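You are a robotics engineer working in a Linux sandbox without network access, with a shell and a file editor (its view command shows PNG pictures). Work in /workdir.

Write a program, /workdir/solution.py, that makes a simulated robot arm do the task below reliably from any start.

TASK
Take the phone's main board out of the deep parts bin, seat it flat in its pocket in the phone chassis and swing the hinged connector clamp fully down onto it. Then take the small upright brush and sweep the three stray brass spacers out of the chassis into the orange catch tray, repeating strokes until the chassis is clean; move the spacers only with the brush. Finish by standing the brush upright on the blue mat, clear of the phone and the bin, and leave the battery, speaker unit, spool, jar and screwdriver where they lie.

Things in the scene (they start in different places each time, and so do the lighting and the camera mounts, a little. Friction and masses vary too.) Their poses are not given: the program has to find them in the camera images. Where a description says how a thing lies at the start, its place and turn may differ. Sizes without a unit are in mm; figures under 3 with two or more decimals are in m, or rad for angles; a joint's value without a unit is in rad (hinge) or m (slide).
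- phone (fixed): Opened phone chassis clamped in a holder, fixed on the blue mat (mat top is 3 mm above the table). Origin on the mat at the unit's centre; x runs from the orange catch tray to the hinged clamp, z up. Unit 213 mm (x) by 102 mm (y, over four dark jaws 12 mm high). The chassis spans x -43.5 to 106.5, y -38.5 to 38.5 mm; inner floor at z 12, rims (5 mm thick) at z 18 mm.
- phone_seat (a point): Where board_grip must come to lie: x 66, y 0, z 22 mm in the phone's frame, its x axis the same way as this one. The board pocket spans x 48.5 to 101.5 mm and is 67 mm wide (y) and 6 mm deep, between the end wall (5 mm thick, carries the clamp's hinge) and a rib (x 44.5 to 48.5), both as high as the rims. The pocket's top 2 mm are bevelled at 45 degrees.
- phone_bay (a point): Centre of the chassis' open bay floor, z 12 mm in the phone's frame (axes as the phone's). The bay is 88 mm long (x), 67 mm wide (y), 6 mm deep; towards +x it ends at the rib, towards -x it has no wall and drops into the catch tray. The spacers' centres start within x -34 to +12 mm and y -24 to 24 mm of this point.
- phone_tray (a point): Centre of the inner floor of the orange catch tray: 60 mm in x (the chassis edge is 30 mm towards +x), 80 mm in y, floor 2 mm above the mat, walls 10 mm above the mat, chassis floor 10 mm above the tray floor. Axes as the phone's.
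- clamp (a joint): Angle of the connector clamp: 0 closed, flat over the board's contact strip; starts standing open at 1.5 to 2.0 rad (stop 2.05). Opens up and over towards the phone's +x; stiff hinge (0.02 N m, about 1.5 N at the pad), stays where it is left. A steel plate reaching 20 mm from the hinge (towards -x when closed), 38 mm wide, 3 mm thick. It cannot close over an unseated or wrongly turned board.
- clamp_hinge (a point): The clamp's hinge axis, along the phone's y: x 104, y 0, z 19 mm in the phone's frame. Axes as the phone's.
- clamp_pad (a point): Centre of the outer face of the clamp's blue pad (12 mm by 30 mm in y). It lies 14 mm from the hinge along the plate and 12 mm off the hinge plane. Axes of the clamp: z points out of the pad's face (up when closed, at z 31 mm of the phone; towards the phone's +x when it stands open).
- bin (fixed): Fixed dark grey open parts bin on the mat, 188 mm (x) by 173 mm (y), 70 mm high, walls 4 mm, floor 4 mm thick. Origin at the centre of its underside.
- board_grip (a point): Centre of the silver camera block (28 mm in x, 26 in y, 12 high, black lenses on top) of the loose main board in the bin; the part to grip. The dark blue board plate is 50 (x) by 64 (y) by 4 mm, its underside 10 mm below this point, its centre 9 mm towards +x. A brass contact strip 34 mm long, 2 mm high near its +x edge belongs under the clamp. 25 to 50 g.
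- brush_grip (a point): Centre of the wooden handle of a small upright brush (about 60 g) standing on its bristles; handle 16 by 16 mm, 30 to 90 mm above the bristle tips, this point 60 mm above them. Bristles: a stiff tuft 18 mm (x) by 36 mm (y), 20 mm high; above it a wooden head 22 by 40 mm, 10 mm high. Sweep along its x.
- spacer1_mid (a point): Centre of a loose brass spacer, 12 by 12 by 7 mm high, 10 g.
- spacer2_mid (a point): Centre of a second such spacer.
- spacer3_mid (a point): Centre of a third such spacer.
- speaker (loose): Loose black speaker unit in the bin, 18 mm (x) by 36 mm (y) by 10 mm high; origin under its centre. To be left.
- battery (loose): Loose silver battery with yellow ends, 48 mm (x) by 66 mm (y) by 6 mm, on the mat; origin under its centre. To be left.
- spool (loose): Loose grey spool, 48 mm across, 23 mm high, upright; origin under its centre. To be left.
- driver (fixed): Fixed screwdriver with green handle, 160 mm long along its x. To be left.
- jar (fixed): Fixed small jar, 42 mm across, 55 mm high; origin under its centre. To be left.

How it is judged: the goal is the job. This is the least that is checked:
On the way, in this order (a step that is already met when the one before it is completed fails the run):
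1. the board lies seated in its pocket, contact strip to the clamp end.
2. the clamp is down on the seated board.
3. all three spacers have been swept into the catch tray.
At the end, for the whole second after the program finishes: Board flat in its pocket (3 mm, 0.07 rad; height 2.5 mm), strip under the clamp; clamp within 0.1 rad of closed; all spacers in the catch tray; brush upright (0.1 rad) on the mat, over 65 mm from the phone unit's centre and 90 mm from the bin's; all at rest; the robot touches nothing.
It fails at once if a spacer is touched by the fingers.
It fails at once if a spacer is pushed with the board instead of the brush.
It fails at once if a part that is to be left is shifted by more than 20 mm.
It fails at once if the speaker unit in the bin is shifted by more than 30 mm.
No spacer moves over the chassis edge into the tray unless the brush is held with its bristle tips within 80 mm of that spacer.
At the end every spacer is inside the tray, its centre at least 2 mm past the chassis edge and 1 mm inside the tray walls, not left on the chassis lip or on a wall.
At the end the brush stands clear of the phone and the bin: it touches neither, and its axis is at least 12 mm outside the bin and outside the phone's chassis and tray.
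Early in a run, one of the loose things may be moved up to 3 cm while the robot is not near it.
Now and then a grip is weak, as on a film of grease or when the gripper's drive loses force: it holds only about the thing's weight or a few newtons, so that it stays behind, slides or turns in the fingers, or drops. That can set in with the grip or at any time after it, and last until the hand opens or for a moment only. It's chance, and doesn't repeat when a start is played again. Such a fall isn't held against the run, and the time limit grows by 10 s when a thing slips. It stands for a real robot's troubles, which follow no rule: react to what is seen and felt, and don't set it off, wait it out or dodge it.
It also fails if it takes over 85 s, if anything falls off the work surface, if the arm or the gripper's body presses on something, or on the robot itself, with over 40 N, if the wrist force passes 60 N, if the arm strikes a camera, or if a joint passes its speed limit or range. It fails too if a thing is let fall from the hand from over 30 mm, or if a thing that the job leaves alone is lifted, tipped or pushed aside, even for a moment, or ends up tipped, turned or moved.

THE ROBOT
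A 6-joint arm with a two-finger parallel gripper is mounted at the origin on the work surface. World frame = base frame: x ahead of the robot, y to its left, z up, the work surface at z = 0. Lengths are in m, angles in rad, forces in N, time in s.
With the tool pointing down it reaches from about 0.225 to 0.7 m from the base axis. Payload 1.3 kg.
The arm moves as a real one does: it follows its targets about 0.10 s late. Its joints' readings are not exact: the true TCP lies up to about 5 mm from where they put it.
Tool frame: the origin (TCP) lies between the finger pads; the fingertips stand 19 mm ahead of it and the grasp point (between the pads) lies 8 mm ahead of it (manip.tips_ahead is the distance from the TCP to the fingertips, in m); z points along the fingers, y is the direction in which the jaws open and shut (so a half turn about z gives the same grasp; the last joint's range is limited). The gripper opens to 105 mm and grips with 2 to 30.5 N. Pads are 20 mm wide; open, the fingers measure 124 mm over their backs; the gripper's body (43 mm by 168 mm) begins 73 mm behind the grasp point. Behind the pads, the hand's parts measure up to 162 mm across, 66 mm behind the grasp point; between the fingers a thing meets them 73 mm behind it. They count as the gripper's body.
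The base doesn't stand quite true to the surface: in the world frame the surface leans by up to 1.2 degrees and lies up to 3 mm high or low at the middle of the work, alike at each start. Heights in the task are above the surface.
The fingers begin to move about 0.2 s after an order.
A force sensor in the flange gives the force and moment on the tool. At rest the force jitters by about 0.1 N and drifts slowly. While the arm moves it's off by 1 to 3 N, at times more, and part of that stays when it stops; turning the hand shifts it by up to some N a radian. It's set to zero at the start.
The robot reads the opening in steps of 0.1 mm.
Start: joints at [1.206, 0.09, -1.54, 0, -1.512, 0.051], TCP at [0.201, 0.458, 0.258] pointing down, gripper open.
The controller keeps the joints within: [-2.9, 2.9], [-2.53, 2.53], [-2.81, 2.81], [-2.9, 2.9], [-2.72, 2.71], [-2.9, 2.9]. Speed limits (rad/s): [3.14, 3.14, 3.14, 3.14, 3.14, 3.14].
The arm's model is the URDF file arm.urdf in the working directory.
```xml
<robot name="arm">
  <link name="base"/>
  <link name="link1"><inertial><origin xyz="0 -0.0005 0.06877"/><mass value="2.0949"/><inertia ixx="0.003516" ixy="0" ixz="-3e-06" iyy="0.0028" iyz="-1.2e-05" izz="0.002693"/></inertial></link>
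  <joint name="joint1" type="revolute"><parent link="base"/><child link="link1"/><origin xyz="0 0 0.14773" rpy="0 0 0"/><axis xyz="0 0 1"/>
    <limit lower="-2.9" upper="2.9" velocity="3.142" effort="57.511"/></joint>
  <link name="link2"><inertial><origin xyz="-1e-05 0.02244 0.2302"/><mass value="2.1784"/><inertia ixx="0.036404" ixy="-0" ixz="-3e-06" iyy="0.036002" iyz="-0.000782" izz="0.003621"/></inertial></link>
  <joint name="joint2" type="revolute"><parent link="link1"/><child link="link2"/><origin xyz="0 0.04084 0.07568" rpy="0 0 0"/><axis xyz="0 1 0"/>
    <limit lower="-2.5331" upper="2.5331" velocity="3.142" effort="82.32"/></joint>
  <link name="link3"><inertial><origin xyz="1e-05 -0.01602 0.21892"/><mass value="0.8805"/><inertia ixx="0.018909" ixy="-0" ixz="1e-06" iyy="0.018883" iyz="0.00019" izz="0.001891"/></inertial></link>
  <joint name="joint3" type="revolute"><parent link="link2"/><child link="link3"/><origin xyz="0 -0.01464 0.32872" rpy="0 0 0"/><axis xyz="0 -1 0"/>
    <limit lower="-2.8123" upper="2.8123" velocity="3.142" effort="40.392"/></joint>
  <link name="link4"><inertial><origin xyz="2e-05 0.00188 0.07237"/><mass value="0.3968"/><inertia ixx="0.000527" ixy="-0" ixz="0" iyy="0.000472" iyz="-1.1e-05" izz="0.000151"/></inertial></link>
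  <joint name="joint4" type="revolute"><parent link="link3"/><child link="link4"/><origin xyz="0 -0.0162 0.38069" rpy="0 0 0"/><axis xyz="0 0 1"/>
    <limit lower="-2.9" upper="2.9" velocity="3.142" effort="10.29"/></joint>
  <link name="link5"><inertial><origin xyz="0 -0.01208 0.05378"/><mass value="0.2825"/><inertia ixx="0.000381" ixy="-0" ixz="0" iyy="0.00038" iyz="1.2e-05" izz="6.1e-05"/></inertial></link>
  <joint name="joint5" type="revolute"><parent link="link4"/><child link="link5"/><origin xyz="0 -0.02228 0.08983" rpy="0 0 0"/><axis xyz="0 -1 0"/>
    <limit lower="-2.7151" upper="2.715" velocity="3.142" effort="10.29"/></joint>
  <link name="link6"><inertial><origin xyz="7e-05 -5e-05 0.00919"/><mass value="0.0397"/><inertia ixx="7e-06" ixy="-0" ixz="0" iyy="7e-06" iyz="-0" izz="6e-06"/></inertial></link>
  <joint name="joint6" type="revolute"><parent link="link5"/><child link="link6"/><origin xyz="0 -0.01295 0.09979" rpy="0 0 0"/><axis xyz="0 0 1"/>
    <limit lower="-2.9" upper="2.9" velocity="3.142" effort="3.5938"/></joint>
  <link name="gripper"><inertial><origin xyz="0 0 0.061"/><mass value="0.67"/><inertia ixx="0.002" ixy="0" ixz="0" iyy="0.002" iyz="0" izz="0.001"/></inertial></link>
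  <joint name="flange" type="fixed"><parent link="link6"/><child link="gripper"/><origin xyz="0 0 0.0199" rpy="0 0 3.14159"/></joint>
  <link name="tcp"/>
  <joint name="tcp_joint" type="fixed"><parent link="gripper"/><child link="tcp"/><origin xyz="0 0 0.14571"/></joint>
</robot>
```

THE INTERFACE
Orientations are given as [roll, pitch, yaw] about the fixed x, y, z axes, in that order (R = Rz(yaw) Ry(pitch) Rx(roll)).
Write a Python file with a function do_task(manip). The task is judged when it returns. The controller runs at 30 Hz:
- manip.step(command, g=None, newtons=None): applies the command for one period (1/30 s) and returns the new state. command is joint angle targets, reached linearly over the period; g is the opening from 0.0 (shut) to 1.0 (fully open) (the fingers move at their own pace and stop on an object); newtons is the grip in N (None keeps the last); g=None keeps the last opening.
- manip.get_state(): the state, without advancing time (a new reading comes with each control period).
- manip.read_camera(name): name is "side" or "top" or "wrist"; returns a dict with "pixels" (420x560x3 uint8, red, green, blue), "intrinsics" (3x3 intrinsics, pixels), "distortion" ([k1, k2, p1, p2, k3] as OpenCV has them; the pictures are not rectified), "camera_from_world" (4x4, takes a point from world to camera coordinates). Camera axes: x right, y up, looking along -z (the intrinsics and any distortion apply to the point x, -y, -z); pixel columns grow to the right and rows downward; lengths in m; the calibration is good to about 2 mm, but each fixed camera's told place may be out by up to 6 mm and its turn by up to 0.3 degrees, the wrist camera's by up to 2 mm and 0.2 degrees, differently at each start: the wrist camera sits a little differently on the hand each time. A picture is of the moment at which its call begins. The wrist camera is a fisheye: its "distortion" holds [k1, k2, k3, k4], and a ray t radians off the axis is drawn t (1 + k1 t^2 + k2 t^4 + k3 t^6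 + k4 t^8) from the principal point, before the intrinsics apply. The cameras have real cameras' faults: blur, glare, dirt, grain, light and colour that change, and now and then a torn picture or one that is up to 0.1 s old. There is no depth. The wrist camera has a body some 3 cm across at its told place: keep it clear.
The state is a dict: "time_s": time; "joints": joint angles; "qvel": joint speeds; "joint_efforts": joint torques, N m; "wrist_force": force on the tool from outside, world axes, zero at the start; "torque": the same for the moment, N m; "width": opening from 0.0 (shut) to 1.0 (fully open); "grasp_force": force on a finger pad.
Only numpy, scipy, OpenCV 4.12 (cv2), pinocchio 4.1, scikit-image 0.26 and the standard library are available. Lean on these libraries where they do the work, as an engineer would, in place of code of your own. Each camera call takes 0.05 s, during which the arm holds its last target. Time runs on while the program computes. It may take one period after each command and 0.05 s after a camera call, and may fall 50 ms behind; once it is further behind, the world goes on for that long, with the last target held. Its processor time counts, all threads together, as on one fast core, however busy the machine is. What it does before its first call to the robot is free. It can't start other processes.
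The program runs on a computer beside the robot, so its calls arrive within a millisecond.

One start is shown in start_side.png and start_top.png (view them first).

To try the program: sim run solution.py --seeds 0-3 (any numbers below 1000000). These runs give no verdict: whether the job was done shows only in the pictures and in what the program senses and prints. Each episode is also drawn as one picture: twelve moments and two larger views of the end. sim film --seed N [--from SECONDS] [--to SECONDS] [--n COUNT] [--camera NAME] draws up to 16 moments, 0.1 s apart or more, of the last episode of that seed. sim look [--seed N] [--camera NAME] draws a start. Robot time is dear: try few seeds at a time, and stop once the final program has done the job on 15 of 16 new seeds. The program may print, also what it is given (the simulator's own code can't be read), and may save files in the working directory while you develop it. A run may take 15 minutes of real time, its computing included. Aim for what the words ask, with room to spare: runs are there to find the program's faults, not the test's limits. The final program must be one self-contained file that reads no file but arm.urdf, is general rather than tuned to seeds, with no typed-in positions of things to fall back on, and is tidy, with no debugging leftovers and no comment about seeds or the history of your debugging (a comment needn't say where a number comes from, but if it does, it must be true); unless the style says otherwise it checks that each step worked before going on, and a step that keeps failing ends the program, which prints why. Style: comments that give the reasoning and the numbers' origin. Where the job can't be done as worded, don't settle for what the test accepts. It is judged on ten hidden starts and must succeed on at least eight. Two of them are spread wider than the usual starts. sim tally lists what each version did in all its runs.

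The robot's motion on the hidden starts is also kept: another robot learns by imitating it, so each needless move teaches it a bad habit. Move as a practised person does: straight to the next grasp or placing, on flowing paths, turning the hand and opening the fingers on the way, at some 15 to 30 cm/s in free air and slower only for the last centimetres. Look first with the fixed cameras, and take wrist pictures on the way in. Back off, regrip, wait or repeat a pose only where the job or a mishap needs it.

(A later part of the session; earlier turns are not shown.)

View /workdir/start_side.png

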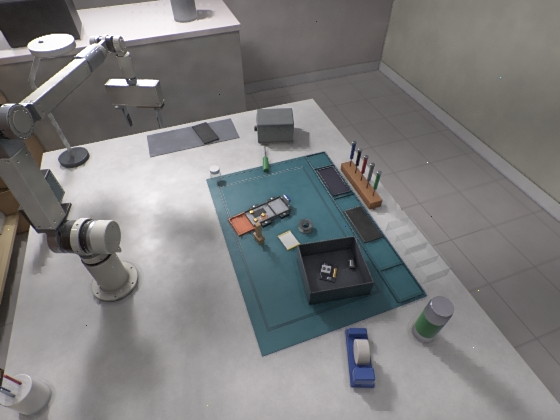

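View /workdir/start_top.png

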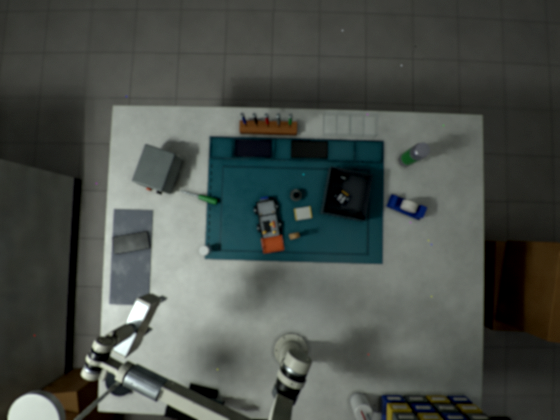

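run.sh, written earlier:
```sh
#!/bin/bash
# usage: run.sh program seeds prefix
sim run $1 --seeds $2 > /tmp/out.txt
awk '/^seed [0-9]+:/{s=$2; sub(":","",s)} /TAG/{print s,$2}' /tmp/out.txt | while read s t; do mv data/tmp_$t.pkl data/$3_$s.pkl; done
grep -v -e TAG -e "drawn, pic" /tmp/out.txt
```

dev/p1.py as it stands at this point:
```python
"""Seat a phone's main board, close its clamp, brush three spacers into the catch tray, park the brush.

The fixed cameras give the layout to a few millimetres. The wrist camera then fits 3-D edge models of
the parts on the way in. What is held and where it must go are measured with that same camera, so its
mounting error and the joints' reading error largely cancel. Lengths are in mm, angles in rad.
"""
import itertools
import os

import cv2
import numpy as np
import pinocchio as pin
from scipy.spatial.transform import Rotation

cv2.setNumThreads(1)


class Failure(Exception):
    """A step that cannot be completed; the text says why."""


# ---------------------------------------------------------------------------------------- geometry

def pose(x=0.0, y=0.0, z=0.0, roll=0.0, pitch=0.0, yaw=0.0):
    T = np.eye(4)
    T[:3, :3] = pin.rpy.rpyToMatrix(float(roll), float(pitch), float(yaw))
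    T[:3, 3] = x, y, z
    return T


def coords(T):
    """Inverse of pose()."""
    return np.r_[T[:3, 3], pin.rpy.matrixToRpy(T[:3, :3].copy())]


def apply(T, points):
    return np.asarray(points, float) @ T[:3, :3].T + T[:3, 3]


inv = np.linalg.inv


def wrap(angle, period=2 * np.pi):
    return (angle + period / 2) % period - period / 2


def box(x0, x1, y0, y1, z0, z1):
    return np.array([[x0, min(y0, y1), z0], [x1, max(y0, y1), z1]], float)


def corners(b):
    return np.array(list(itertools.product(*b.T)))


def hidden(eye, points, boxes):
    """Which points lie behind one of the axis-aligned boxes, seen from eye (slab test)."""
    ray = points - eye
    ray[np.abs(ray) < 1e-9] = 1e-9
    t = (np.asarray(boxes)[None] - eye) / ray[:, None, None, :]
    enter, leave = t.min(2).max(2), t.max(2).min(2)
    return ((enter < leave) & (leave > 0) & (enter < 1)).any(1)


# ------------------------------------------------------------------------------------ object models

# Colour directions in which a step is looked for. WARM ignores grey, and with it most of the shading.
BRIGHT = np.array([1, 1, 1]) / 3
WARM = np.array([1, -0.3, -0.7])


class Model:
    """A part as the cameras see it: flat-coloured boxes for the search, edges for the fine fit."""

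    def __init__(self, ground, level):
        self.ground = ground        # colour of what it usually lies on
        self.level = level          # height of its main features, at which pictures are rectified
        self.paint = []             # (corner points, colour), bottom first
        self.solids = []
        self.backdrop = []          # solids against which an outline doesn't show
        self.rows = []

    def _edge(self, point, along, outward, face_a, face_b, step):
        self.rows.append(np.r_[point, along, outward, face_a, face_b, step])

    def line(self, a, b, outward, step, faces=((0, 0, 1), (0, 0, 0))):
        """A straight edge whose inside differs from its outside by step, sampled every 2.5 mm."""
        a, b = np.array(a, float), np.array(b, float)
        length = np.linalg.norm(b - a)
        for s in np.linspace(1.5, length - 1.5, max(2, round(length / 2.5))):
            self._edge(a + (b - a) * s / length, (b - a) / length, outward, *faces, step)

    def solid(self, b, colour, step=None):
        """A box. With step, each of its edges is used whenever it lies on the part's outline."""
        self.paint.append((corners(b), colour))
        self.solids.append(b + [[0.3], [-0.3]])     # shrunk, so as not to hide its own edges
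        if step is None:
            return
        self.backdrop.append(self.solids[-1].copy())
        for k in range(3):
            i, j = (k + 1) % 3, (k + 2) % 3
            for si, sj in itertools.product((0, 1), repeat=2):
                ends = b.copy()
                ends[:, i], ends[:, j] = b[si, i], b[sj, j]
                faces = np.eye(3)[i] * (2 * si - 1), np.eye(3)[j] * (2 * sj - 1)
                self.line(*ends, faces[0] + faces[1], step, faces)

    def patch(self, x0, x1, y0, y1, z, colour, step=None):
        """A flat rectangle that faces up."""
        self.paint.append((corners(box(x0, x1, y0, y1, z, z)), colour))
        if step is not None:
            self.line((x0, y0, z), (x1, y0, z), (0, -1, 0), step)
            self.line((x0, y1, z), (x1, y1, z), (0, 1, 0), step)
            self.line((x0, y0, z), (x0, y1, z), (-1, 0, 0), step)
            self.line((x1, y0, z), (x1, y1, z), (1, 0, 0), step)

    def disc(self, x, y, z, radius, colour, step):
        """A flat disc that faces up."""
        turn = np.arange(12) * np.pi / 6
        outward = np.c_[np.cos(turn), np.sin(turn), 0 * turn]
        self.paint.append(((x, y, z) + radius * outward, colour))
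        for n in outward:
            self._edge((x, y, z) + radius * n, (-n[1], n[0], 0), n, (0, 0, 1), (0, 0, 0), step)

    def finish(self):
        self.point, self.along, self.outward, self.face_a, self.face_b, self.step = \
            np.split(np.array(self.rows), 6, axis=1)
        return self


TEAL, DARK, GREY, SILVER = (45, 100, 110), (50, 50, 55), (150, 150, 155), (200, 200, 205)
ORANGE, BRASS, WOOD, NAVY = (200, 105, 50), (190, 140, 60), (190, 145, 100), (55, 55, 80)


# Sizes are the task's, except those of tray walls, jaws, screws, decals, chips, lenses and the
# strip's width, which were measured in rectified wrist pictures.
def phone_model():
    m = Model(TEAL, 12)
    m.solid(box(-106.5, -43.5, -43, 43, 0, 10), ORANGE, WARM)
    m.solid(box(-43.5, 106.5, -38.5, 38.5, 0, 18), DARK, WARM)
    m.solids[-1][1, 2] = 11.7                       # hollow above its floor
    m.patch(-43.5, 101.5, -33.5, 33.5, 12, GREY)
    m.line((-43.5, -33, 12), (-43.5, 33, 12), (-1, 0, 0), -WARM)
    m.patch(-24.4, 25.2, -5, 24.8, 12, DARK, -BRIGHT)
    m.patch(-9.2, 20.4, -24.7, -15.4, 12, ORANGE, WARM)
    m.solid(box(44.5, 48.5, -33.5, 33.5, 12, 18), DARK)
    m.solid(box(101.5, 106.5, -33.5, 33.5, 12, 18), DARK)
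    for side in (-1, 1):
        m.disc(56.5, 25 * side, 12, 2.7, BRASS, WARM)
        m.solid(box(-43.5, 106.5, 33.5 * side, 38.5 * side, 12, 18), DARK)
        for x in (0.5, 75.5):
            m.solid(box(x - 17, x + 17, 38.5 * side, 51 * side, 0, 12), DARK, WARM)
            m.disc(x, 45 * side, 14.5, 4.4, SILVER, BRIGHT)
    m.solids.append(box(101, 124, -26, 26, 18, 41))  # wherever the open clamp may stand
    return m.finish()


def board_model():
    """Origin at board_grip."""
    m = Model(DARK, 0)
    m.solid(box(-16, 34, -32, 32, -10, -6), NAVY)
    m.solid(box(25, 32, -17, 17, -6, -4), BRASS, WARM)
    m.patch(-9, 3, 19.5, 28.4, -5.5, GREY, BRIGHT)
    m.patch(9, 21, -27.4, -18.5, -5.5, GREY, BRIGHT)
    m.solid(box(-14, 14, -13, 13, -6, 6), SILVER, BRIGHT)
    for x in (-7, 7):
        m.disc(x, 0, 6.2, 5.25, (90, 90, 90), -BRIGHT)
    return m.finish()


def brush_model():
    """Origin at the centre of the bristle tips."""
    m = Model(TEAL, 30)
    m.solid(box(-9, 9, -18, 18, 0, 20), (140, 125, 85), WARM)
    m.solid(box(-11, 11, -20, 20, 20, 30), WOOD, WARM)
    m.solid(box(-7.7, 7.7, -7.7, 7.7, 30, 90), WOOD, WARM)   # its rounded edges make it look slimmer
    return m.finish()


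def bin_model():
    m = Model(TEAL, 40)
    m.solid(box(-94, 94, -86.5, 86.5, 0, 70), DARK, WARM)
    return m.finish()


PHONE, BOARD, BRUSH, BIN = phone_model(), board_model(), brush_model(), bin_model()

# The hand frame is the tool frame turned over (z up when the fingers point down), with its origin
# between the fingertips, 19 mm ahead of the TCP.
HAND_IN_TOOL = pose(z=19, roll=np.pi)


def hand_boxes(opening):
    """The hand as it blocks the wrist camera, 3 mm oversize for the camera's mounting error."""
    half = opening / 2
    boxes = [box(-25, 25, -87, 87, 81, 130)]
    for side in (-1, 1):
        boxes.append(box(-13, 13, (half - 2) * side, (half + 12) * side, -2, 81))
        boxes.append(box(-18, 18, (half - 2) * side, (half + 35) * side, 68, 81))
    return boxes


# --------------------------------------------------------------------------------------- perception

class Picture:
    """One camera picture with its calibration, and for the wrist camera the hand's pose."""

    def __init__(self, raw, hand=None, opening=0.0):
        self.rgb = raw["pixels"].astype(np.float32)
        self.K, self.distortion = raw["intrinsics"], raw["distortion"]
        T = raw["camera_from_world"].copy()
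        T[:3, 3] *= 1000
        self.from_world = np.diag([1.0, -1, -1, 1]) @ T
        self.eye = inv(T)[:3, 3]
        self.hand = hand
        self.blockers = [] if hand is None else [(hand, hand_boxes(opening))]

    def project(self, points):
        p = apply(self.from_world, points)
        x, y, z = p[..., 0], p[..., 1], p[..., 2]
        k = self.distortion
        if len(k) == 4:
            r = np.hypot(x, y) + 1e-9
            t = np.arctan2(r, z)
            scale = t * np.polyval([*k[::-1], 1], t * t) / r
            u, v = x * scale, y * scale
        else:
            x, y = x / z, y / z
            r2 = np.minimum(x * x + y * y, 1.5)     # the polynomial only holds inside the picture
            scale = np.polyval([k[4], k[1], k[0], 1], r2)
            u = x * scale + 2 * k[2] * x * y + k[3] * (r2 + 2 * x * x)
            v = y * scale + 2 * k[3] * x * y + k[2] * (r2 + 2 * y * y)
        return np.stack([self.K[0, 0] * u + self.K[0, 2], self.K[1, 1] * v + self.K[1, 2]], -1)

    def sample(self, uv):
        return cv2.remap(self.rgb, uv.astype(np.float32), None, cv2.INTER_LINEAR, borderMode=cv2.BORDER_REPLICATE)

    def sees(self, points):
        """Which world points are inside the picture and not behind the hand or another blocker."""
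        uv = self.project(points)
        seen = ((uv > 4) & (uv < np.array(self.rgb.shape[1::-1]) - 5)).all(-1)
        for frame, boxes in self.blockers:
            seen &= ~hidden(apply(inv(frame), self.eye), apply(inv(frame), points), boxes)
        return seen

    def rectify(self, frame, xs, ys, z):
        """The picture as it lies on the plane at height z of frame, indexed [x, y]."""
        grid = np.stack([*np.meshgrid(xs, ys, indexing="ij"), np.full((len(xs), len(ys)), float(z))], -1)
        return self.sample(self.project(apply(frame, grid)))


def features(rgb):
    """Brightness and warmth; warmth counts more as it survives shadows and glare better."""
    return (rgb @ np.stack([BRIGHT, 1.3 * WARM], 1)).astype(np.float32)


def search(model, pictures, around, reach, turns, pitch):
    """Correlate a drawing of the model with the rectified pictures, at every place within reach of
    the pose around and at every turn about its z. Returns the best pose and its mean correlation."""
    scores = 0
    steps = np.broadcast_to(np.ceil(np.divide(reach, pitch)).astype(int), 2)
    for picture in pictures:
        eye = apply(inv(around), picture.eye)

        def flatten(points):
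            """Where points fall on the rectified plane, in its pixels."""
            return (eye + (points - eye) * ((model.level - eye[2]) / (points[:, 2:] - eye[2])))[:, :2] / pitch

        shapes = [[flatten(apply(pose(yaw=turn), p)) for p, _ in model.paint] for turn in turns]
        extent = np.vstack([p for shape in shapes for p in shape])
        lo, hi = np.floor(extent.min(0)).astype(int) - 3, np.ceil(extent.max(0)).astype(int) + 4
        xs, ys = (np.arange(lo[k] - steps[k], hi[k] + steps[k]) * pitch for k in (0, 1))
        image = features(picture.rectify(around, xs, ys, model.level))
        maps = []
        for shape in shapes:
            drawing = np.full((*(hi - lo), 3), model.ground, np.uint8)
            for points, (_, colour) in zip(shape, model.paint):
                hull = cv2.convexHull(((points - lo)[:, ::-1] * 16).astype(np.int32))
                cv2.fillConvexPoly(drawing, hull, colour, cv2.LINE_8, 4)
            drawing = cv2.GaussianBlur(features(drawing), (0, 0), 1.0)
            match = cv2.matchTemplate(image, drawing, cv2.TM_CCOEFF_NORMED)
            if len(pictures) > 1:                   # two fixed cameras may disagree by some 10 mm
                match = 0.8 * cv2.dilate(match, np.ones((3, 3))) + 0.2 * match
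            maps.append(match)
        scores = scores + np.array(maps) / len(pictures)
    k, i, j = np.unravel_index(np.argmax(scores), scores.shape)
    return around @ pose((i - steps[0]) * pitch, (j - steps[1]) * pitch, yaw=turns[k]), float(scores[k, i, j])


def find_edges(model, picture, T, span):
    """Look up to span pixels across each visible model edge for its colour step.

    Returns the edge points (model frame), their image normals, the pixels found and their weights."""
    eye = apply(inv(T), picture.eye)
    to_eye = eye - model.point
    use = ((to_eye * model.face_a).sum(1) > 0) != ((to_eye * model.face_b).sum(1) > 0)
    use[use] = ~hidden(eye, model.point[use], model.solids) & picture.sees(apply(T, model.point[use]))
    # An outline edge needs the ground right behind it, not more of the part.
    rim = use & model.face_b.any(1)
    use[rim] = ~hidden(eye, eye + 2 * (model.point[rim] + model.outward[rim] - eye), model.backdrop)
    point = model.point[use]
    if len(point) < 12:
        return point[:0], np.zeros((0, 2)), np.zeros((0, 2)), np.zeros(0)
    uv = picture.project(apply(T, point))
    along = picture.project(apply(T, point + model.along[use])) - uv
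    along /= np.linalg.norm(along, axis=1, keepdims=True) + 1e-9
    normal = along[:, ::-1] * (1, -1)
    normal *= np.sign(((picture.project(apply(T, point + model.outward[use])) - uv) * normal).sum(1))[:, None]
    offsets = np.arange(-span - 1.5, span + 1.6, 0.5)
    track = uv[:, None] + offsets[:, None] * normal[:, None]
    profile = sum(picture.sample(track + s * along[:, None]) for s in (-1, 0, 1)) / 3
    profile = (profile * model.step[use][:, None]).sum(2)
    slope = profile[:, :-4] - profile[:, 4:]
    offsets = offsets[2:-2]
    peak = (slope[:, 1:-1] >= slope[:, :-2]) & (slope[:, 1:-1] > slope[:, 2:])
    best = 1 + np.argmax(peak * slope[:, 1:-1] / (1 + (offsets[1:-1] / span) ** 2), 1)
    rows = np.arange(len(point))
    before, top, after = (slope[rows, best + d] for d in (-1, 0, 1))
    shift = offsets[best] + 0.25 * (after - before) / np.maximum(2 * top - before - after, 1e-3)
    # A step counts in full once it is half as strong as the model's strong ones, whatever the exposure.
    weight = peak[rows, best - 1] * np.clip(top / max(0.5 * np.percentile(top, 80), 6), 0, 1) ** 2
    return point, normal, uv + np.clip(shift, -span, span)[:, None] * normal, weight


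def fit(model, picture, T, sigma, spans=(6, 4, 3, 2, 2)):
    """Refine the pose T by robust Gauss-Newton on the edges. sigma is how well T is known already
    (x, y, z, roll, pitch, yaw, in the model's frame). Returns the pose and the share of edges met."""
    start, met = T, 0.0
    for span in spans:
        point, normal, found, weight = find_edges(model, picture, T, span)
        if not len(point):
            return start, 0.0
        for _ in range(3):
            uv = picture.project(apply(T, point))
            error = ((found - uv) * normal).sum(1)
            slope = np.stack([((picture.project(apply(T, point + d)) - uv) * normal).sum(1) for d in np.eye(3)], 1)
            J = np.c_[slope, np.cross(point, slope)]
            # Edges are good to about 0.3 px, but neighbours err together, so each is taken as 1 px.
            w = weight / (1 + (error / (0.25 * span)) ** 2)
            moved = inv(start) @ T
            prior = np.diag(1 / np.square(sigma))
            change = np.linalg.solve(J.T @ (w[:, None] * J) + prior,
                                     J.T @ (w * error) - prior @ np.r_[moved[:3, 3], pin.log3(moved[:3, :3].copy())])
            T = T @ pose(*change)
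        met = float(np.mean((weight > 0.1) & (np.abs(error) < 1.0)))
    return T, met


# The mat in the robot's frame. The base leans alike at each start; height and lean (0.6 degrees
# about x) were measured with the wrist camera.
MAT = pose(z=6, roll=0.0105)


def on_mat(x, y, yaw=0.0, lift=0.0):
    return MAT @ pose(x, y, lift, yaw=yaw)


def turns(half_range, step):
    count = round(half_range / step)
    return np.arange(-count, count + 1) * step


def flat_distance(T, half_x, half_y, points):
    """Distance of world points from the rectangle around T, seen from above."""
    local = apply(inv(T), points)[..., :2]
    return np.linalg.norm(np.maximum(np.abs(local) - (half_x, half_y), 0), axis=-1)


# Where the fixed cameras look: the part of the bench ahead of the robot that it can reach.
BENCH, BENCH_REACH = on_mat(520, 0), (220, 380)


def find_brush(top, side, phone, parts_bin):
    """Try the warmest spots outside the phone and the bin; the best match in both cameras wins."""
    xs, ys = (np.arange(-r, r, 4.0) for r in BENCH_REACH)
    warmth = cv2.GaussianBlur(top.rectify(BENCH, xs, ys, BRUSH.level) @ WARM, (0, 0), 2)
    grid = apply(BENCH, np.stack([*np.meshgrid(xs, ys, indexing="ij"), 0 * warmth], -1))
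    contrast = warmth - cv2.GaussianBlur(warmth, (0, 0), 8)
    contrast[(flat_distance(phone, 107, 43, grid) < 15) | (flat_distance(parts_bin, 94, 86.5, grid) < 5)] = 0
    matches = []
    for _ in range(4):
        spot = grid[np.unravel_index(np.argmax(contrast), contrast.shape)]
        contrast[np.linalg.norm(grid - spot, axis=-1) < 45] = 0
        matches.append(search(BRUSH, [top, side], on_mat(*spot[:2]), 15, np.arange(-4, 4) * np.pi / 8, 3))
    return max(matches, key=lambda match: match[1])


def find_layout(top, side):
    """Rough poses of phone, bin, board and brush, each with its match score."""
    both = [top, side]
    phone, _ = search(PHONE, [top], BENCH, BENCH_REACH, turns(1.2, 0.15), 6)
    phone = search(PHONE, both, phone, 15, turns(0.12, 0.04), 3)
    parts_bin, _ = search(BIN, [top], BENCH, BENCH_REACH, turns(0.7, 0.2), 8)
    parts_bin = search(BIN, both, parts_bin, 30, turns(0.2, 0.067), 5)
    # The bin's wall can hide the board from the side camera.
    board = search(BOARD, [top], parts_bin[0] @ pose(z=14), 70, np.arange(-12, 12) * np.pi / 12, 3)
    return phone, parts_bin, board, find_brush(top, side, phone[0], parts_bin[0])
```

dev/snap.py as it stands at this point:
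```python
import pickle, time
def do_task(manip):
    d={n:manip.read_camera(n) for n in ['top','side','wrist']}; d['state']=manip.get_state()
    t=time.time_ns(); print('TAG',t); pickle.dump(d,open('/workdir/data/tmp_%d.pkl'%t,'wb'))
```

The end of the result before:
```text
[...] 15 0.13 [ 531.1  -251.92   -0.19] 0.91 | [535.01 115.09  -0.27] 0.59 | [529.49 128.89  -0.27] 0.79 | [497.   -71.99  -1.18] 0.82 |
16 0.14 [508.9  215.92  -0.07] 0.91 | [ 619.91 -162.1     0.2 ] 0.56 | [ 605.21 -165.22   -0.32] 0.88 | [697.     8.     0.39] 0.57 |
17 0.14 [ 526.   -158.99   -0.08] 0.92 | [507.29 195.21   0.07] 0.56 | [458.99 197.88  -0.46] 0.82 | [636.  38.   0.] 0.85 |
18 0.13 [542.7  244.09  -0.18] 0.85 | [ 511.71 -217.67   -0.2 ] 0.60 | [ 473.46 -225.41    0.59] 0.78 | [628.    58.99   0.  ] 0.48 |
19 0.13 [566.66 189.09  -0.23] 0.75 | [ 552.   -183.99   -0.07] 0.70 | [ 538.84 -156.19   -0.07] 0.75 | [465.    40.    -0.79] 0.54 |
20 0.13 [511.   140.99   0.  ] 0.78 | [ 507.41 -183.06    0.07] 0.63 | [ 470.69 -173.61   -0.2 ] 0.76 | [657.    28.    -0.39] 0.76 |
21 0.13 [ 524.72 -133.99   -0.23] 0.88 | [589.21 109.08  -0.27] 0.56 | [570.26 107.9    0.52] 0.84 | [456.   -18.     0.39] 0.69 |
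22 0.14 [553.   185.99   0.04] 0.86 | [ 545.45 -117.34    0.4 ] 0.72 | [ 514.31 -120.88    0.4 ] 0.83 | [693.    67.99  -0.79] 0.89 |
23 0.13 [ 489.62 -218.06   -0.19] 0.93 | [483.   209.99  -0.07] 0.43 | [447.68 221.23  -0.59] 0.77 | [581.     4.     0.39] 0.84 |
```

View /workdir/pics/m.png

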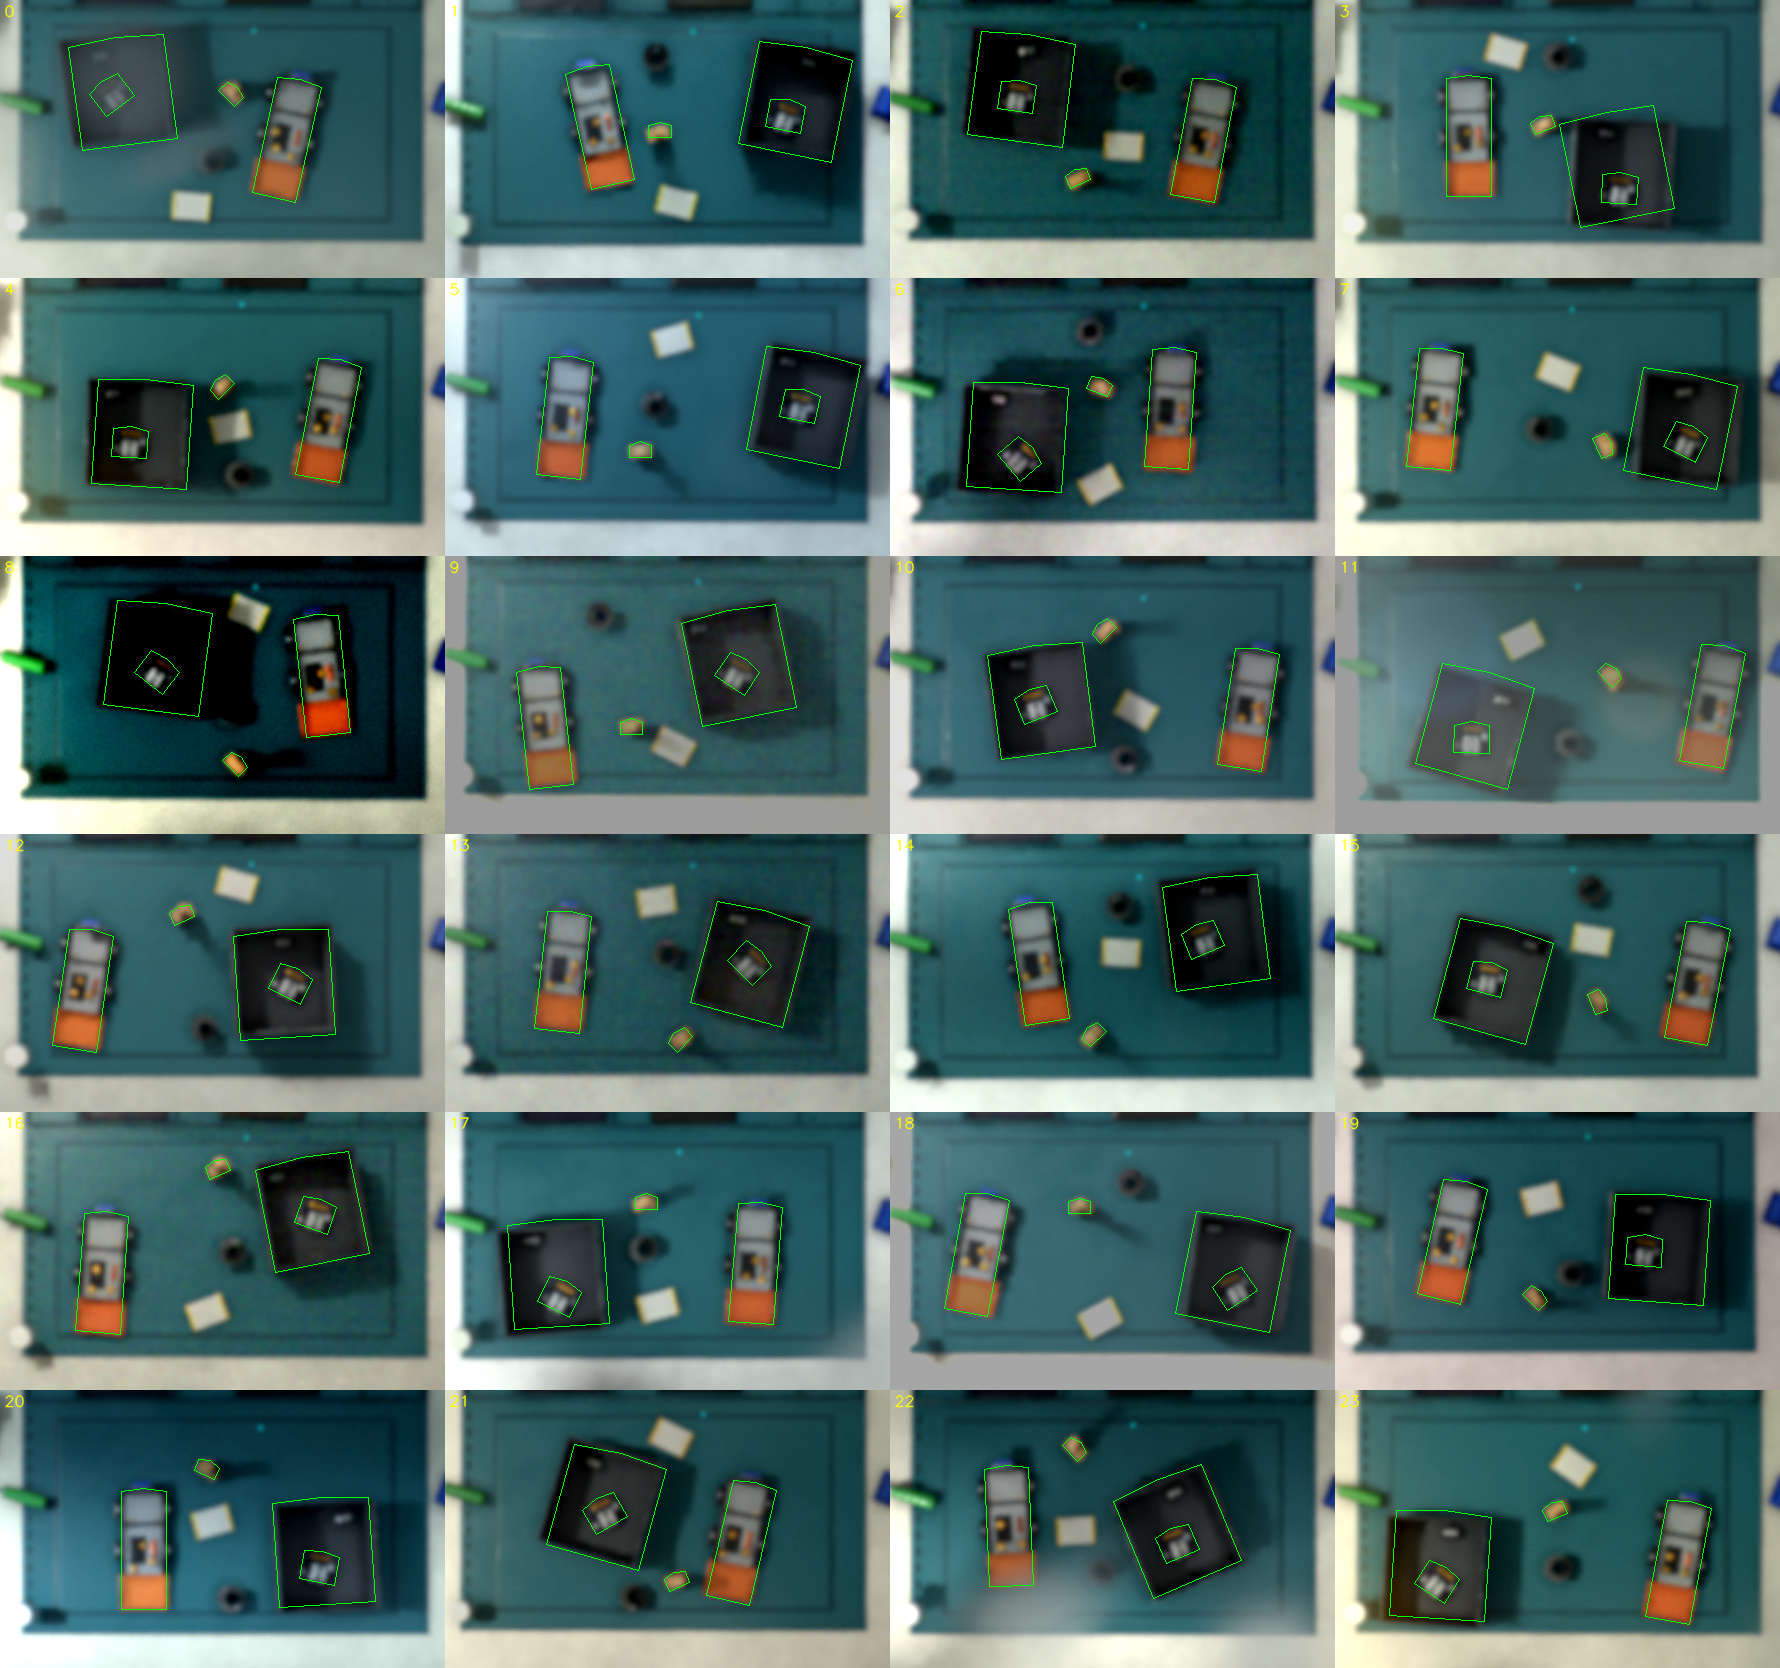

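```bash
cd /workdir; python3 - <<'E'
s=open('dev/p1.py').read()
s=s.replace("parts_bin = search(BIN, both, parts_bin, 30, turns(0.2, 0.067), 5)","parts_bin = search(BIN, both, parts_bin, 30, turns(0.42, 0.07), 5)")
s=s.replace('''        image = features(picture.rectify(around, xs, ys, model.level))
''','''        image = features(picture.rectify(around, xs, ys, model.level))
        if picture.blockers:                        # what the hand hides should count neither way
            seen = picture.sees(plane(around, xs[::3], ys[::3], model.level).reshape(-1, 3))
            seen = seen.reshape(len(xs[::3]), -1).repeat(3, 0).repeat(3, 1)[:len(xs), :len(ys)]
            image[~seen] = image[seen].mean(0) if seen.any() else 0
''')
s=s.replace('''        grid = np.stack([*np.meshgrid(xs, ys, indexing="ij"), np.full((len(xs), len(ys)), float(z))], -1)
        return self.sample(self.project(apply(frame, grid)))''','''        return self.sample(self.project(plane(frame, xs, ys, z)))''')
s=s.replace('''inv = np.linalg.inv
''','''def plane(frame, xs, ys, z):
    """World points of the grid xs by ys at height z of frame."""
    return apply(frame, np.stack([*np.meshgrid(xs, ys, indexing="ij"), np.full((len(xs), len(ys)), z)], -1))


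inv = np.linalg.inv
''')
s=s.replace('''apply(BENCH, np.stack([*np.meshgrid(xs, ys, indexing="ij"), 0 * warmth], -1))''','plane(BENCH, xs, ys, 0)')
s=s.replace('''    def __init__(self, raw, hand=None, opening=0.0):''','''    def __init__(self, raw):''').replace('''        self.hand = hand
        self.blockers = [] if hand is None else [(hand, hand_boxes(opening))]
''','''        self.hand = None
        self.blockers = []          # (frame, boxes) of what stands between the camera and the scene
''').replace("from scipy.spatial.transform import Rotation\n","")
s+='''

def find_spacers(picture, phone):
    """Centres (x, y in the phone's frame) of the spacers seen in the bay, and the share of it in view."""
    xs, ys = np.arange(-47.0, 44), np.arange(-33.0, 34)
    image = picture.rectify(phone, xs, ys, 17)
    seen = picture.sees(plane(phone, xs, ys, 17).reshape(-1, 3)).reshape(image.shape[:2])
    if seen.mean() < 0.3:
        return [], 0.0
    # The bare floor is grey and the brightest thing of some size: it gives white balance and exposure.
    bare = image[seen & (xs > -40)[:, None]]
    image = image / np.median(bare[bare[:, 2] >= np.percentile(bare[:, 2], 70)], axis=0)
    red, green, blue = np.moveaxis(image, 2, 0)
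    yellow = (green - blue) - 0.6 * (red - green)   # nil for grey, and for the orange tray and decal
    cover = cv2.blur(((yellow > 0.1) & seen).astype(np.float32), (11, 11), borderType=cv2.BORDER_CONSTANT)
    cover = cv2.GaussianBlur(cover, (0, 0), 1.5)
    found = []
    while len(found) < 3 and cover.max() > 0.35:
        i, j = np.unravel_index(np.argmax(cover), cover.shape)
        found.append(np.array([xs[i], ys[j]]))
        cover[np.hypot(*np.meshgrid(xs - xs[i], ys - ys[j], indexing="ij")) < 11.5] = 0
    return found, float(seen[xs > -43].mean())


# ------------------------------------------------------------------------------------------- motion

PERIOD = 1 / 30
FREE_SPEED, NEAR_SPEED, TOUCH_SPEED = 270, 120, 14      # mm/s
ACCELERATION = 650                                      # mm/s^2; harder stops overshoot by over 1 mm
CORNER = 0.4                                            # s by which consecutive moves overlap


class Slip(Exception):
    """The thing in the hand has left it, or never came along."""


class Move:
    """One smooth displacement of the hand. Moves add up, so overlapping ones round their corner and
    a correction can be laid over a move that is under way."""

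    def __init__(self, start, offsets, speed):
        self.start = start
        self.offsets = offsets
        lengths = np.linalg.norm(np.diff(offsets, axis=0) * (1, 1, 1, 200, 200, 200), axis=1)
        self.distance = np.r_[0, np.cumsum(lengths + 1e-6)]     # a radian counts as 200 mm
        length = self.distance[-1]
        self.ramp = max(min(speed / ACCELERATION, np.sqrt(length / ACCELERATION)), 0.15)
        self.duration = max(length / speed, self.ramp) + self.ramp

    def remaining(self, now):
        def ramped(t):                              # distance run at unit speed after a cosine ramp
            u = np.clip(t, 0, self.ramp)
            return (u - self.ramp / np.pi * np.sin(np.pi * u / self.ramp)) / 2 + max(t - self.ramp, 0)

        t, cruise = now - self.start, self.duration - self.ramp
        run = (ramped(t) - ramped(t - cruise)) / cruise * self.distance[-1]
        return self.offsets[-1] - [np.interp(run, self.distance, column) for column in self.offsets.T]


class Arm:
    """Streams hand poses to the robot, and watches the grip and the wrist force meanwhile."""

    def __init__(self, manip):
        self.manip = manip
        self.model = pin.buildModelFromUrdf(URDF)
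        self.data = self.model.createData()
        self.tcp = self.model.getFrameId("tcp")
        self.state = manip.get_state()
        self.q = np.array(self.state["joints"])
        self.goal = coords(self.hand)
        self.moves = []
        self.clock = 0.0
        self.opening, self.newtons = 105.0, 25.0
        self.held_width = None
        self.lifts = [0.0]
        self.hand_in_camera = Picture(manip.read_camera("wrist")).from_world @ self.hand

    def forward(self, q):
        pin.framesForwardKinematics(self.model, self.data, q)
        T = self.data.oMf[self.tcp].homogeneous.copy()
        T[:3, 3] *= 1000
        return T

    def solve(self, hand):
        """Joint angles for a hand pose, by Newton steps from the last command."""
        tool, q = hand @ inv(HAND_IN_TOOL), self.q.copy()
        for _ in range(10):
            T = self.forward(q)
            error = np.r_[(tool[:3, 3] - T[:3, 3]) / 1000, pin.log3(tool[:3, :3] @ T[:3, :3].T)]
            if np.abs(error).max() < 1e-5:
                break
            J = pin.computeFrameJacobian(self.model, self.data, q, self.tcp, pin.LOCAL_WORLD_ALIGNED)
            q += np.linalg.solve(J.T @ J + 1e-5 * np.eye(6), J.T @ error)
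        if np.abs(error).max() > 1e-3 or (np.abs(q) > self.model.upperPositionLimit - 0.02).any():
            raise Failure(f"the hand cannot reach {np.round(coords(hand), 2)}")
        return q

    @property
    def hand(self):
        """Where the joints' readings put the hand."""
        return self.forward(np.array(self.state["joints"])) @ HAND_IN_TOOL

    @property
    def width(self):
        return self.state["width"] * 105

    @property
    def target(self):
        return self.goal - sum((move.remaining(self.clock) for move in self.moves), np.zeros(6))

    @property
    def time_left(self):
        return max((move.start + move.duration - self.clock for move in self.moves), default=0.0)

    def step(self, advance=PERIOD):
        self.clock += advance
        self.moves = [move for move in self.moves if move.start + move.duration > self.clock]
        change = self.solve(pose(*self.target)) - self.q
        self.q = self.q + change / max(1, np.abs(change).max() / (2.5 * PERIOD))   # the limit is 3.14 rad/s
        self.state = self.manip.step(self.q, self.opening / 105, self.newtons)
        self.lifts.append(self.state["wrist_force"][2])
        if self.held_width and self.width < self.held_width - 5:
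            self.held_width = None
            raise Slip

    def go(self, *path, speed=FREE_SPEED):
        """Start a move from the present goal through the hand poses given; it runs as step() is called."""
        points = np.array([self.goal] + [coords(T) for T in path])
        self.moves.append(Move(self.clock, points - self.goal, speed))
        self.goal = points[-1]

    def shift(self, dx=0.0, dy=0.0, dz=0.0, speed=FREE_SPEED):
        self.go(pose(dx, dy, dz) @ pose(*self.goal), speed=speed)

    def run(self, left=0.0):
        """Carry on until the moves under way have no more than left seconds to go."""
        while self.time_left > left:
            self.step()

    def wait(self, seconds):
        for _ in range(round(seconds / PERIOD)):
            self.step()

    def stop(self):
        """Drop the moves under way and stay where the hand is."""
        self.moves, self.goal = [], coords(self.hand)

    def press(self, depth, newtons):
        """Creep down by up to depth until something pushes back. Returns whether it did."""
        rest = np.median(self.lifts[-20:])
        self.shift(dz=-depth, speed=TOUCH_SPEED)
        while self.moves:
            self.step()
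            if min(self.lifts[-2:]) - rest > newtons or self.lifts[-1] - rest > newtons + 5:
                self.stop()
                return True
        return False

    def look(self):
        """A wrist picture. The camera call holds the target for 0.05 s; running half of that ahead
        before it and catching up after it keeps the lagging arm moving evenly."""
        self.step(PERIOD + 0.025)
        picture = Picture(self.manip.read_camera("wrist"))
        self.clock += 0.025
        picture.hand = inv(picture.from_world) @ self.hand_in_camera
        picture.blockers.append((picture.hand, hand_boxes(self.width)))
        return picture

    def grip(self, width):
        """Close on a thing of the given width; raises Slip if it isn't there."""
        self.opening = 0.0
        widths = []
        while len(widths) < 45 and (len(widths) < 8 or np.ptp(widths[-3:]) > 0.25):
            self.step()
            widths.append(self.width)
        if abs(self.width - width) > 4:
            raise Slip
        self.held_width = self.width

    def release(self, opening):
        self.held_width, self.opening = None, opening
        for _ in range(30):
            self.step()
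            if self.width > opening - 5:
                break


# --------------------------------------------------------------------------------------------- task

# Hand poses in the frames of the things gripped. On the board the fingertips stay 4.5 mm above the
# plate and hold the upper 7.5 mm of the block; on the brush the pads' middle is at brush_grip.
BOARD_GRIP, BOARD_OPENING = pose(z=-1.5), 44
BRUSH_GRIP, BRUSH_OPENING = pose(z=49), 34
SEAT = pose(66, 0, 22)
HINGE = np.array([104, 19])

# How far a fit may stray from its starting pose (x, y, z, roll, pitch, yaw).
RESTING = (10, 10, 4, 0.004, 0.004, 0.2)
TUMBLED = (10, 10, 10, 0.3, 0.3, 0.3)
GOOD_FIT = 0.55     # share of edges met: right poses reach 0.6 to 1, wrong ones stay under 0.4


def track(model, picture, guess, reach, turn, sigma=RESTING):
    """The part's pose in a wrist picture, or None. Searches within reach and turn if guess is off."""
    T, met = fit(model, picture, guess, sigma)
    if met < 0.75:
        rough, _ = search(model, [picture], guess, reach, turns(turn, min(0.2, turn / 2)), 2)
        T, met = max((T, met), fit(model, picture, rough, sigma), key=lambda result: result[1])
    return T if met > GOOD_FIT else None


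def level(T):
    """T, taken to stand square on the mat."""
    x, y, z, _, _, yaw = coords(inv(MAT) @ T)
    return on_mat(x, y, yaw, z)


def at_height(T, height):
    """T moved vertically to a height above the mat."""
    return pose(z=height - (inv(MAT) @ T)[2, 3]) @ T


def height(T):
    return (inv(MAT) @ T)[2, 3]


def difference(A, B):
    """Distance and angle between two poses."""
    D = inv(A) @ B
    return np.linalg.norm(D[:3, 3]), np.linalg.norm(pin.log3(D[:3, :3].copy()))


class Job:
    def __init__(self, manip):
        self.manip = manip
        self.arm = Arm(manip)
        self.survey()

    def survey(self):
        for _ in range(4):
            layout = find_layout(*(Picture(self.manip.read_camera(name)) for name in ("top", "side")))
            (self.phone, self.bin, self.board, self.brush), scores = zip(*layout)
            if (np.array(scores) > (0.55, 0.3, 0.5, 0.4)).all():
                return
        raise Failure(f"phone, bin, board and brush not all found (match scores {np.round(scores, 2)})")

    def clear_height(self, start, end, radius, with_brush=True):
        """Height above the mat at which a thing of this radius passes everything between two poses."""
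        line = np.linspace(start[:3, 3], end[:3, 3], 40)
        if with_brush and flat_distance(self.brush, 11, 20, line).min() < radius + 35:    # it may be moved 30 mm
            return 90 + 15
        if flat_distance(self.bin, 94, 86.5, line).min() < radius:
            return 70 + 15
        return 31 + 10                              # the closed clamp is the tallest of the rest

    def pick(self, model, T, grip, opening, width, cruise):
        """Fly to a part at the height cruise, home in on it with the wrist camera and grip it.
        Returns its pose just before the grip."""
        arm = self.arm
        arm.opening = opening
        if cruise > height(pose(*arm.goal)):
            arm.go(at_height(pose(*arm.goal), cruise))
            arm.run(CORNER)
        arm.go(at_height(T @ grip, cruise))
        arm.run(0.65)
        T = self.home(model, T, grip, 60, 0.8)
        arm.run(CORNER)
        T = self.home(model, T, grip, 25, 0.2, insist=True)
        arm.run(0.25)
        arm.go(T @ grip, speed=200)
        arm.run(0.45)
        seen = track(model, arm.look(), T, 15, 0.1)
        if seen is not None:
            T = at_height(seen, (height(T) + height(seen)) / 2)
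            arm.go(T @ grip)
        arm.run(0.1)                                # the fingers start 0.2 s after the order
        arm.grip(width)
        return T

    def home(self, model, T, grip, reach, turn, insist=False):
        """Look at a part and bend the move under way towards it."""
        for attempt in range(5 if insist else 1):
            seen = track(model, self.arm.look(), T, 60 if attempt else reach, 1.6 if attempt else turn)
            if seen is not None:
                self.arm.go(at_height(seen @ grip, height(pose(*self.arm.goal))))
                return seen
        if insist:
            raise Failure("the wrist camera does not find the part to be picked")
        return T

    def look_holding(self, model, in_hand):
        """A wrist picture, and the held part's pose in the hand as measured in it."""
        picture = self.arm.look()
        T, met = fit(model, picture, picture.hand @ in_hand, (2, 2, 1.5, 0.01, 0.03, 0.03))
        print('held',np.round(coords(inv(picture.hand) @ T),3),round(met,2))
        if met > GOOD_FIT:
            in_hand = inv(picture.hand) @ T
        picture.blockers.append((picture.hand @ in_hand, [b + [[-2], [2]] for b in model.solids]))
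        return picture, in_hand

    def see_phone(self, picture):
        seen = track(PHONE, picture, self.phone, 30, 0.08)
        print('phone',None if seen is None else np.round(coords(seen),3))
        if seen is not None:
            self.phone = seen
        return seen is not None

    def seat_board(self):
        arm = self.arm
        self.board = self.pick(BOARD, self.board, BOARD_GRIP, BOARD_OPENING, 26, 115)
        in_hand = inv(arm.hand) @ self.board

        def hand_for(back, up):
            return self.phone @ pose(-back, 0, up) @ SEAT @ inv(in_hand)

        cruise = self.clear_height(self.board, self.phone @ SEAT, 50) + 9
        arm.go(at_height(pose(*arm.goal), cruise))
        arm.run(CORNER + 0.1)
        _, in_hand = self.look_holding(BOARD, in_hand)
        arm.go(at_height(hand_for(2, 0), cruise))
        arm.run(0.6)
        picture, in_hand = self.look_holding(BOARD, in_hand)
        self.see_phone(picture)
        arm.go(at_height(hand_for(2, 0), cruise))
        arm.run(CORNER)
        arm.go(hand_for(2, 32), speed=200)
        arm.run(0.15)
        picture, in_hand = self.look_holding(BOARD, in_hand)
        self.see_phone(picture)
        arm.go(hand_for(2, 12), speed=60)
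        arm.run(0.05)
        picture, in_hand = self.look_holding(BOARD, in_hand)
        self.see_phone(picture)
        arm.go(hand_for(0, 12), speed=60)
        arm.shift(dz=-4, speed=30)
        arm.run(0.15)
        touched = arm.press(13, 3)
        print('touch', touched, np.round(coords(inv(self.phone @ SEAT) @ arm.hand @ in_hand), 3))
        arm.release(BOARD_OPENING - 4)
        arm.go(self.phone @ pose(70, 0, 52), speed=NEAR_SPEED)
        arm.run(0.2)
        picture = arm.look()
        self.see_phone(picture)
        T, met = fit(BOARD, picture, self.phone @ SEAT, (5, 5, 5, 0.1, 0.1, 0.1))
        print('seated', np.round(coords(inv(self.phone @ SEAT) @ T), 3), met)

    def close_clamp(self):
        arm = self.arm
        arm.opening = 0.0

        def on_pad(angle, radius, gap=0.0):
            x, z = HINGE + radius * np.array([-np.cos(angle), np.sin(angle)]) + 12 * np.array([np.sin(angle), np.cos(angle)])
            return self.phone @ pose(x + 10 + gap, 0, z)

        start = on_pad(2.0, 14, 9)
        arm.go(at_height(start, 52))
        arm.run(0.25)
        arm.go(start, speed=NEAR_SPEED)
        arm.run(0.12)
        swing = np.linspace(0, 1, 25)[1:]
        arm.go(*(on_pad(2.0 - 1.7 * s, 14 + 4 * s, 9 * max(1 - 5 * s, 0)) for s in swing), speed=50)
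        arm.run(0.15)
        touched = arm.press(10, 5)
        print('clamp', touched, np.round(coords(inv(self.phone) @ arm.hand), 3))
        arm.go(at_height(pose(*arm.goal), 105))
        arm.opening = BRUSH_OPENING
        arm.run(CORNER)
        picture = arm.look()
        self.see_phone(picture)

    def sweep(self):
        arm = self.arm
        brush = self.brush
        yaw = coords(brush)[5]
        brush = brush @ pose(yaw=wrap(yaw - coords(self.phone)[5], np.pi) + coords(self.phone)[5] - yaw)
        self.brush = self.pick(BRUSH, brush, BRUSH_GRIP, BRUSH_OPENING, 16, 105)
        in_hand = inv(arm.hand) @ self.brush

        def hand_for(x, y, z):
            return self.phone @ pose(x, y, z) @ inv(in_hand)

        cruise = self.clear_height(self.brush, self.phone, 25, False)
        arm.shift(dz=cruise)
        arm.run(0.3)
        _, in_hand = self.look_holding(BRUSH, in_hand)
        for lane in (12.5, -12.5):
            arm.go(hand_for(32, lane, cruise))
            arm.run(0.1)
            picture, in_hand = self.look_holding(BRUSH, in_hand)
            self.see_phone(picture)
            print(find_spacers(picture, self.phone))
            arm.go(hand_for(32, lane, 14), speed=80)
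            arm.run(0.05)
            arm.go(hand_for(-51, lane, 14), speed=90)
            arm.run(0.05)
            picture, in_hand = self.look_holding(BRUSH, in_hand)
            self.see_phone(picture)
            print(find_spacers(picture, self.phone))
            arm.go(hand_for(-51, lane, cruise))
            arm.run(0.2)
        arm.go(at_height(self.brush, cruise) @ inv(in_hand))
        arm.run(0.3)
        _, in_hand = self.look_holding(BRUSH, in_hand)
        arm.go(self.brush @ pose(z=4) @ inv(in_hand), speed=NEAR_SPEED)
        arm.run(0.15)
        touched = arm.press(10, 2.5)
        print('park', touched, np.round(coords(inv(self.brush) @ arm.hand @ in_hand), 3))
        arm.release(BRUSH_OPENING)
        arm.shift(dz=65)
        arm.run()
        arm.look()


def do_task(manip):
    try:
        job = Job(manip)
        job.seat_board()
        job.close_clamp()
        job.sweep()
    except Failure as reason:
        print("Stopped:", reason)
'''
s=s.replace('cv2.setNumThreads(1)\n','cv2.setNumThreads(1)\n\nURDF = "arm.urdf"\n').replace("import os\n","")
open('solution.py','w').write(s)
E
cat > dev/rec.py <<'E'
import pickle,time,traceback,types,sys,numpy as np
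np.set_printoptions(precision=3,suppress=True,linewidth=200)
S=types.ModuleType('S'); exec(compile(open('/workdir/solution.py').read(),'solution.py','exec'),S.__dict__)
class W:
    def __init__(s,m): s.m=m; s.steps=[]; s.pics=[]; s.fits=[]; s.tips_ahead=m.tips_ahead; s.last=m.get_state(); s.hook=None
    def get_state(s): return s.m.get_state()
    def step(s,q,g=None,newtons=None):
        if s.hook: g,newtons=s.hook(s,g,newtons)
        s.last=s.m.step(q,g,newtons); s.steps.append((np.array(q),g,s.last)); return s.last
    def read_camera(s,n):
        st=s.m.get_state(); r=s.m.read_camera(n); s.pics.append((n,st,r)); return r
def run(manip,hook=None):
    w=W(manip); w.hook=hook; fit=S.fit; fs=S.find_spacers; sp=[]
    def rfit(model,pic,T,*a,**k):
        r=fit(model,pic,T,*a,**k); w.fits.append((len(w.pics)-1,[n for n in('PHONE','BOARD','BRUSH','BIN') if getattr(S,n) is model][0],T,r,pic.hand,list(pic.blockers))); return r
    def rfs(pic,ph,*a):
        r=fs(pic,ph,*a); sp.append((len(w.pics)-1,ph,r,pic.hand,list(pic.blockers))); return r
    S.fit=rfit; S.find_spacers=rfs
    S.print=lambda *a:print('%.2f'%w.last['time_s'],*a)
    try: S.do_task(w)
    except Exception: print(traceback.format_exc())
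    end=w.last['time_s']; fin={n:manip.read_camera(n) for n in ('side','top','wrist')}
    t=time.time_ns(); print('TAG',t); pickle.dump(dict(steps=w.steps,pics=w.pics,fits=w.fits,sp=sp,fin=fin),open('/workdir/data/tmp_%d.pkl'%t,'wb'))
def do_task(manip): run(manip)
E
time dev/run.sh dev/rec.py 0-1 run
```

```text
seed 0: ran (22.1 s, 0.12 s of it while the program computed)
  peaks (forces smoothed over 0.04 s; joint_speed as a share of its limit): {'wrist_N': 8.18, 'joint_speed': 0.44}
  printed:
    3.82 held [-0.354 -0.296 -0.46   0.002  0.006  0.   ] 0.89
    5.07 held [-0.436 -0.343 -0.975  0.004 -0.002  0.001] 0.96
    5.07 phone [ 548.977 -117.637    5.418    0.009    0.002   -0.21 ]
    5.75 held [-0.405 -0.37  -0.963  0.004 -0.008  0.005] 0.94
    5.75 phone [ 547.41  -120.398    5.385    0.009    0.001   -0.213]
    6.30 held [-0.44  -0.377 -1.017  0.005 -0.011  0.007] 0.97
    6.30 phone [ 547.326 -120.449    5.367    0.009    0.001   -0.213]
    7.38 touch True [ 1.751 -0.085  0.685 -0.    -0.004  0.   ]
    7.95 phone [ 547.375 -120.433    5.435    0.009    0.002   -0.213]
    7.95 seated [ 1.855  0.044  0.113  0.011 -0.03  -0.01 ] 0.8636363636363636
    9.97 clamp True [100.079  -0.97   35.264  -0.      0.     -0.001]
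    10.27 phone [ 547.68  -120.111    5.035    0.009    0.002   -0.219]
    12.27 held [ -1.312  -0.303 -51.378  -0.003   0.016   0.005] 0.83
    13.22 held [ -1.271   0.12  -51.708  -0.004  -0.004   0.009] 0.85
    13.22 phone [ 547.538 -120.379    5.804    0.009    0.002   -0.208]
    13.22 ([], 0.0)
    14.77 held [ -1.285   0.073 -51.639  -0.005   0.02    0.006] 0.68
    14.77 phone [ 547.56  -120.007    6.005    0.009    0.004   -0.211]
    14.77 ([array([-30., -15.])], 0.9470669906282541)
    15.72 held [ -1.235  -0.01  -51.691  -0.004  -0.002   0.001] 0.85
    15.72 phone [ 547.347 -120.044    6.284    0.009    0.005   -0.216]
    15.72 ([], 0.0)
    17.30 held [ -1.542  -0.268 -51.866  -0.004   0.02    0.001] 0.7
    17.30 phone [ 547.557 -120.015    6.03     0.01     0.005   -0.214]
    17.30 ([], 0.9107948628948281)
    18.48 held [ -1.52   -0.359 -53.247  -0.004   0.024   0.006] 0.76
    19.60 park True [ 0.497  0.284 -3.108  0.001 -0.001  0.   ]
seed 1: ran (6.53 s, 0.12 s of it while the program computed)
  peaks (forces smoothed over 0.04 s; joint_speed as a share of its limit): {'wrist_N': 1.37, 'joint_speed': 0.23}
  printed:
    Traceback (most recent call last):
      File "/workdir/dev/rec.py", line 20, in run
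        try: S.do_task(w)
             ~~~~~~~~~^^^
      File "solution.py", line 821, in do_task
        job.seat_board()
        ~~~~~~~~~~~~~~^^
      File "solution.py", line 714, in seat_board
        self.board = self.pick(BOARD, self.board, BOARD_GRIP, BOARD_OPENING, 26, 115)
                     ~~~~~~~~~^^^^^^^^^^^^^^^^^^^^^^^^^^^^^^^^^^^^^^^^^^^^^^^^^^^^^^^
      File "solution.py", line 681, in pick
        arm.grip(width)
        ~~~~~~~~^^^^^^^
      File "solution.py", line 581, in grip
        raise Slip
    S.Slip
    
2 run

real	0m17.991s
user	0m0.029s
sys	0m0.013s
```

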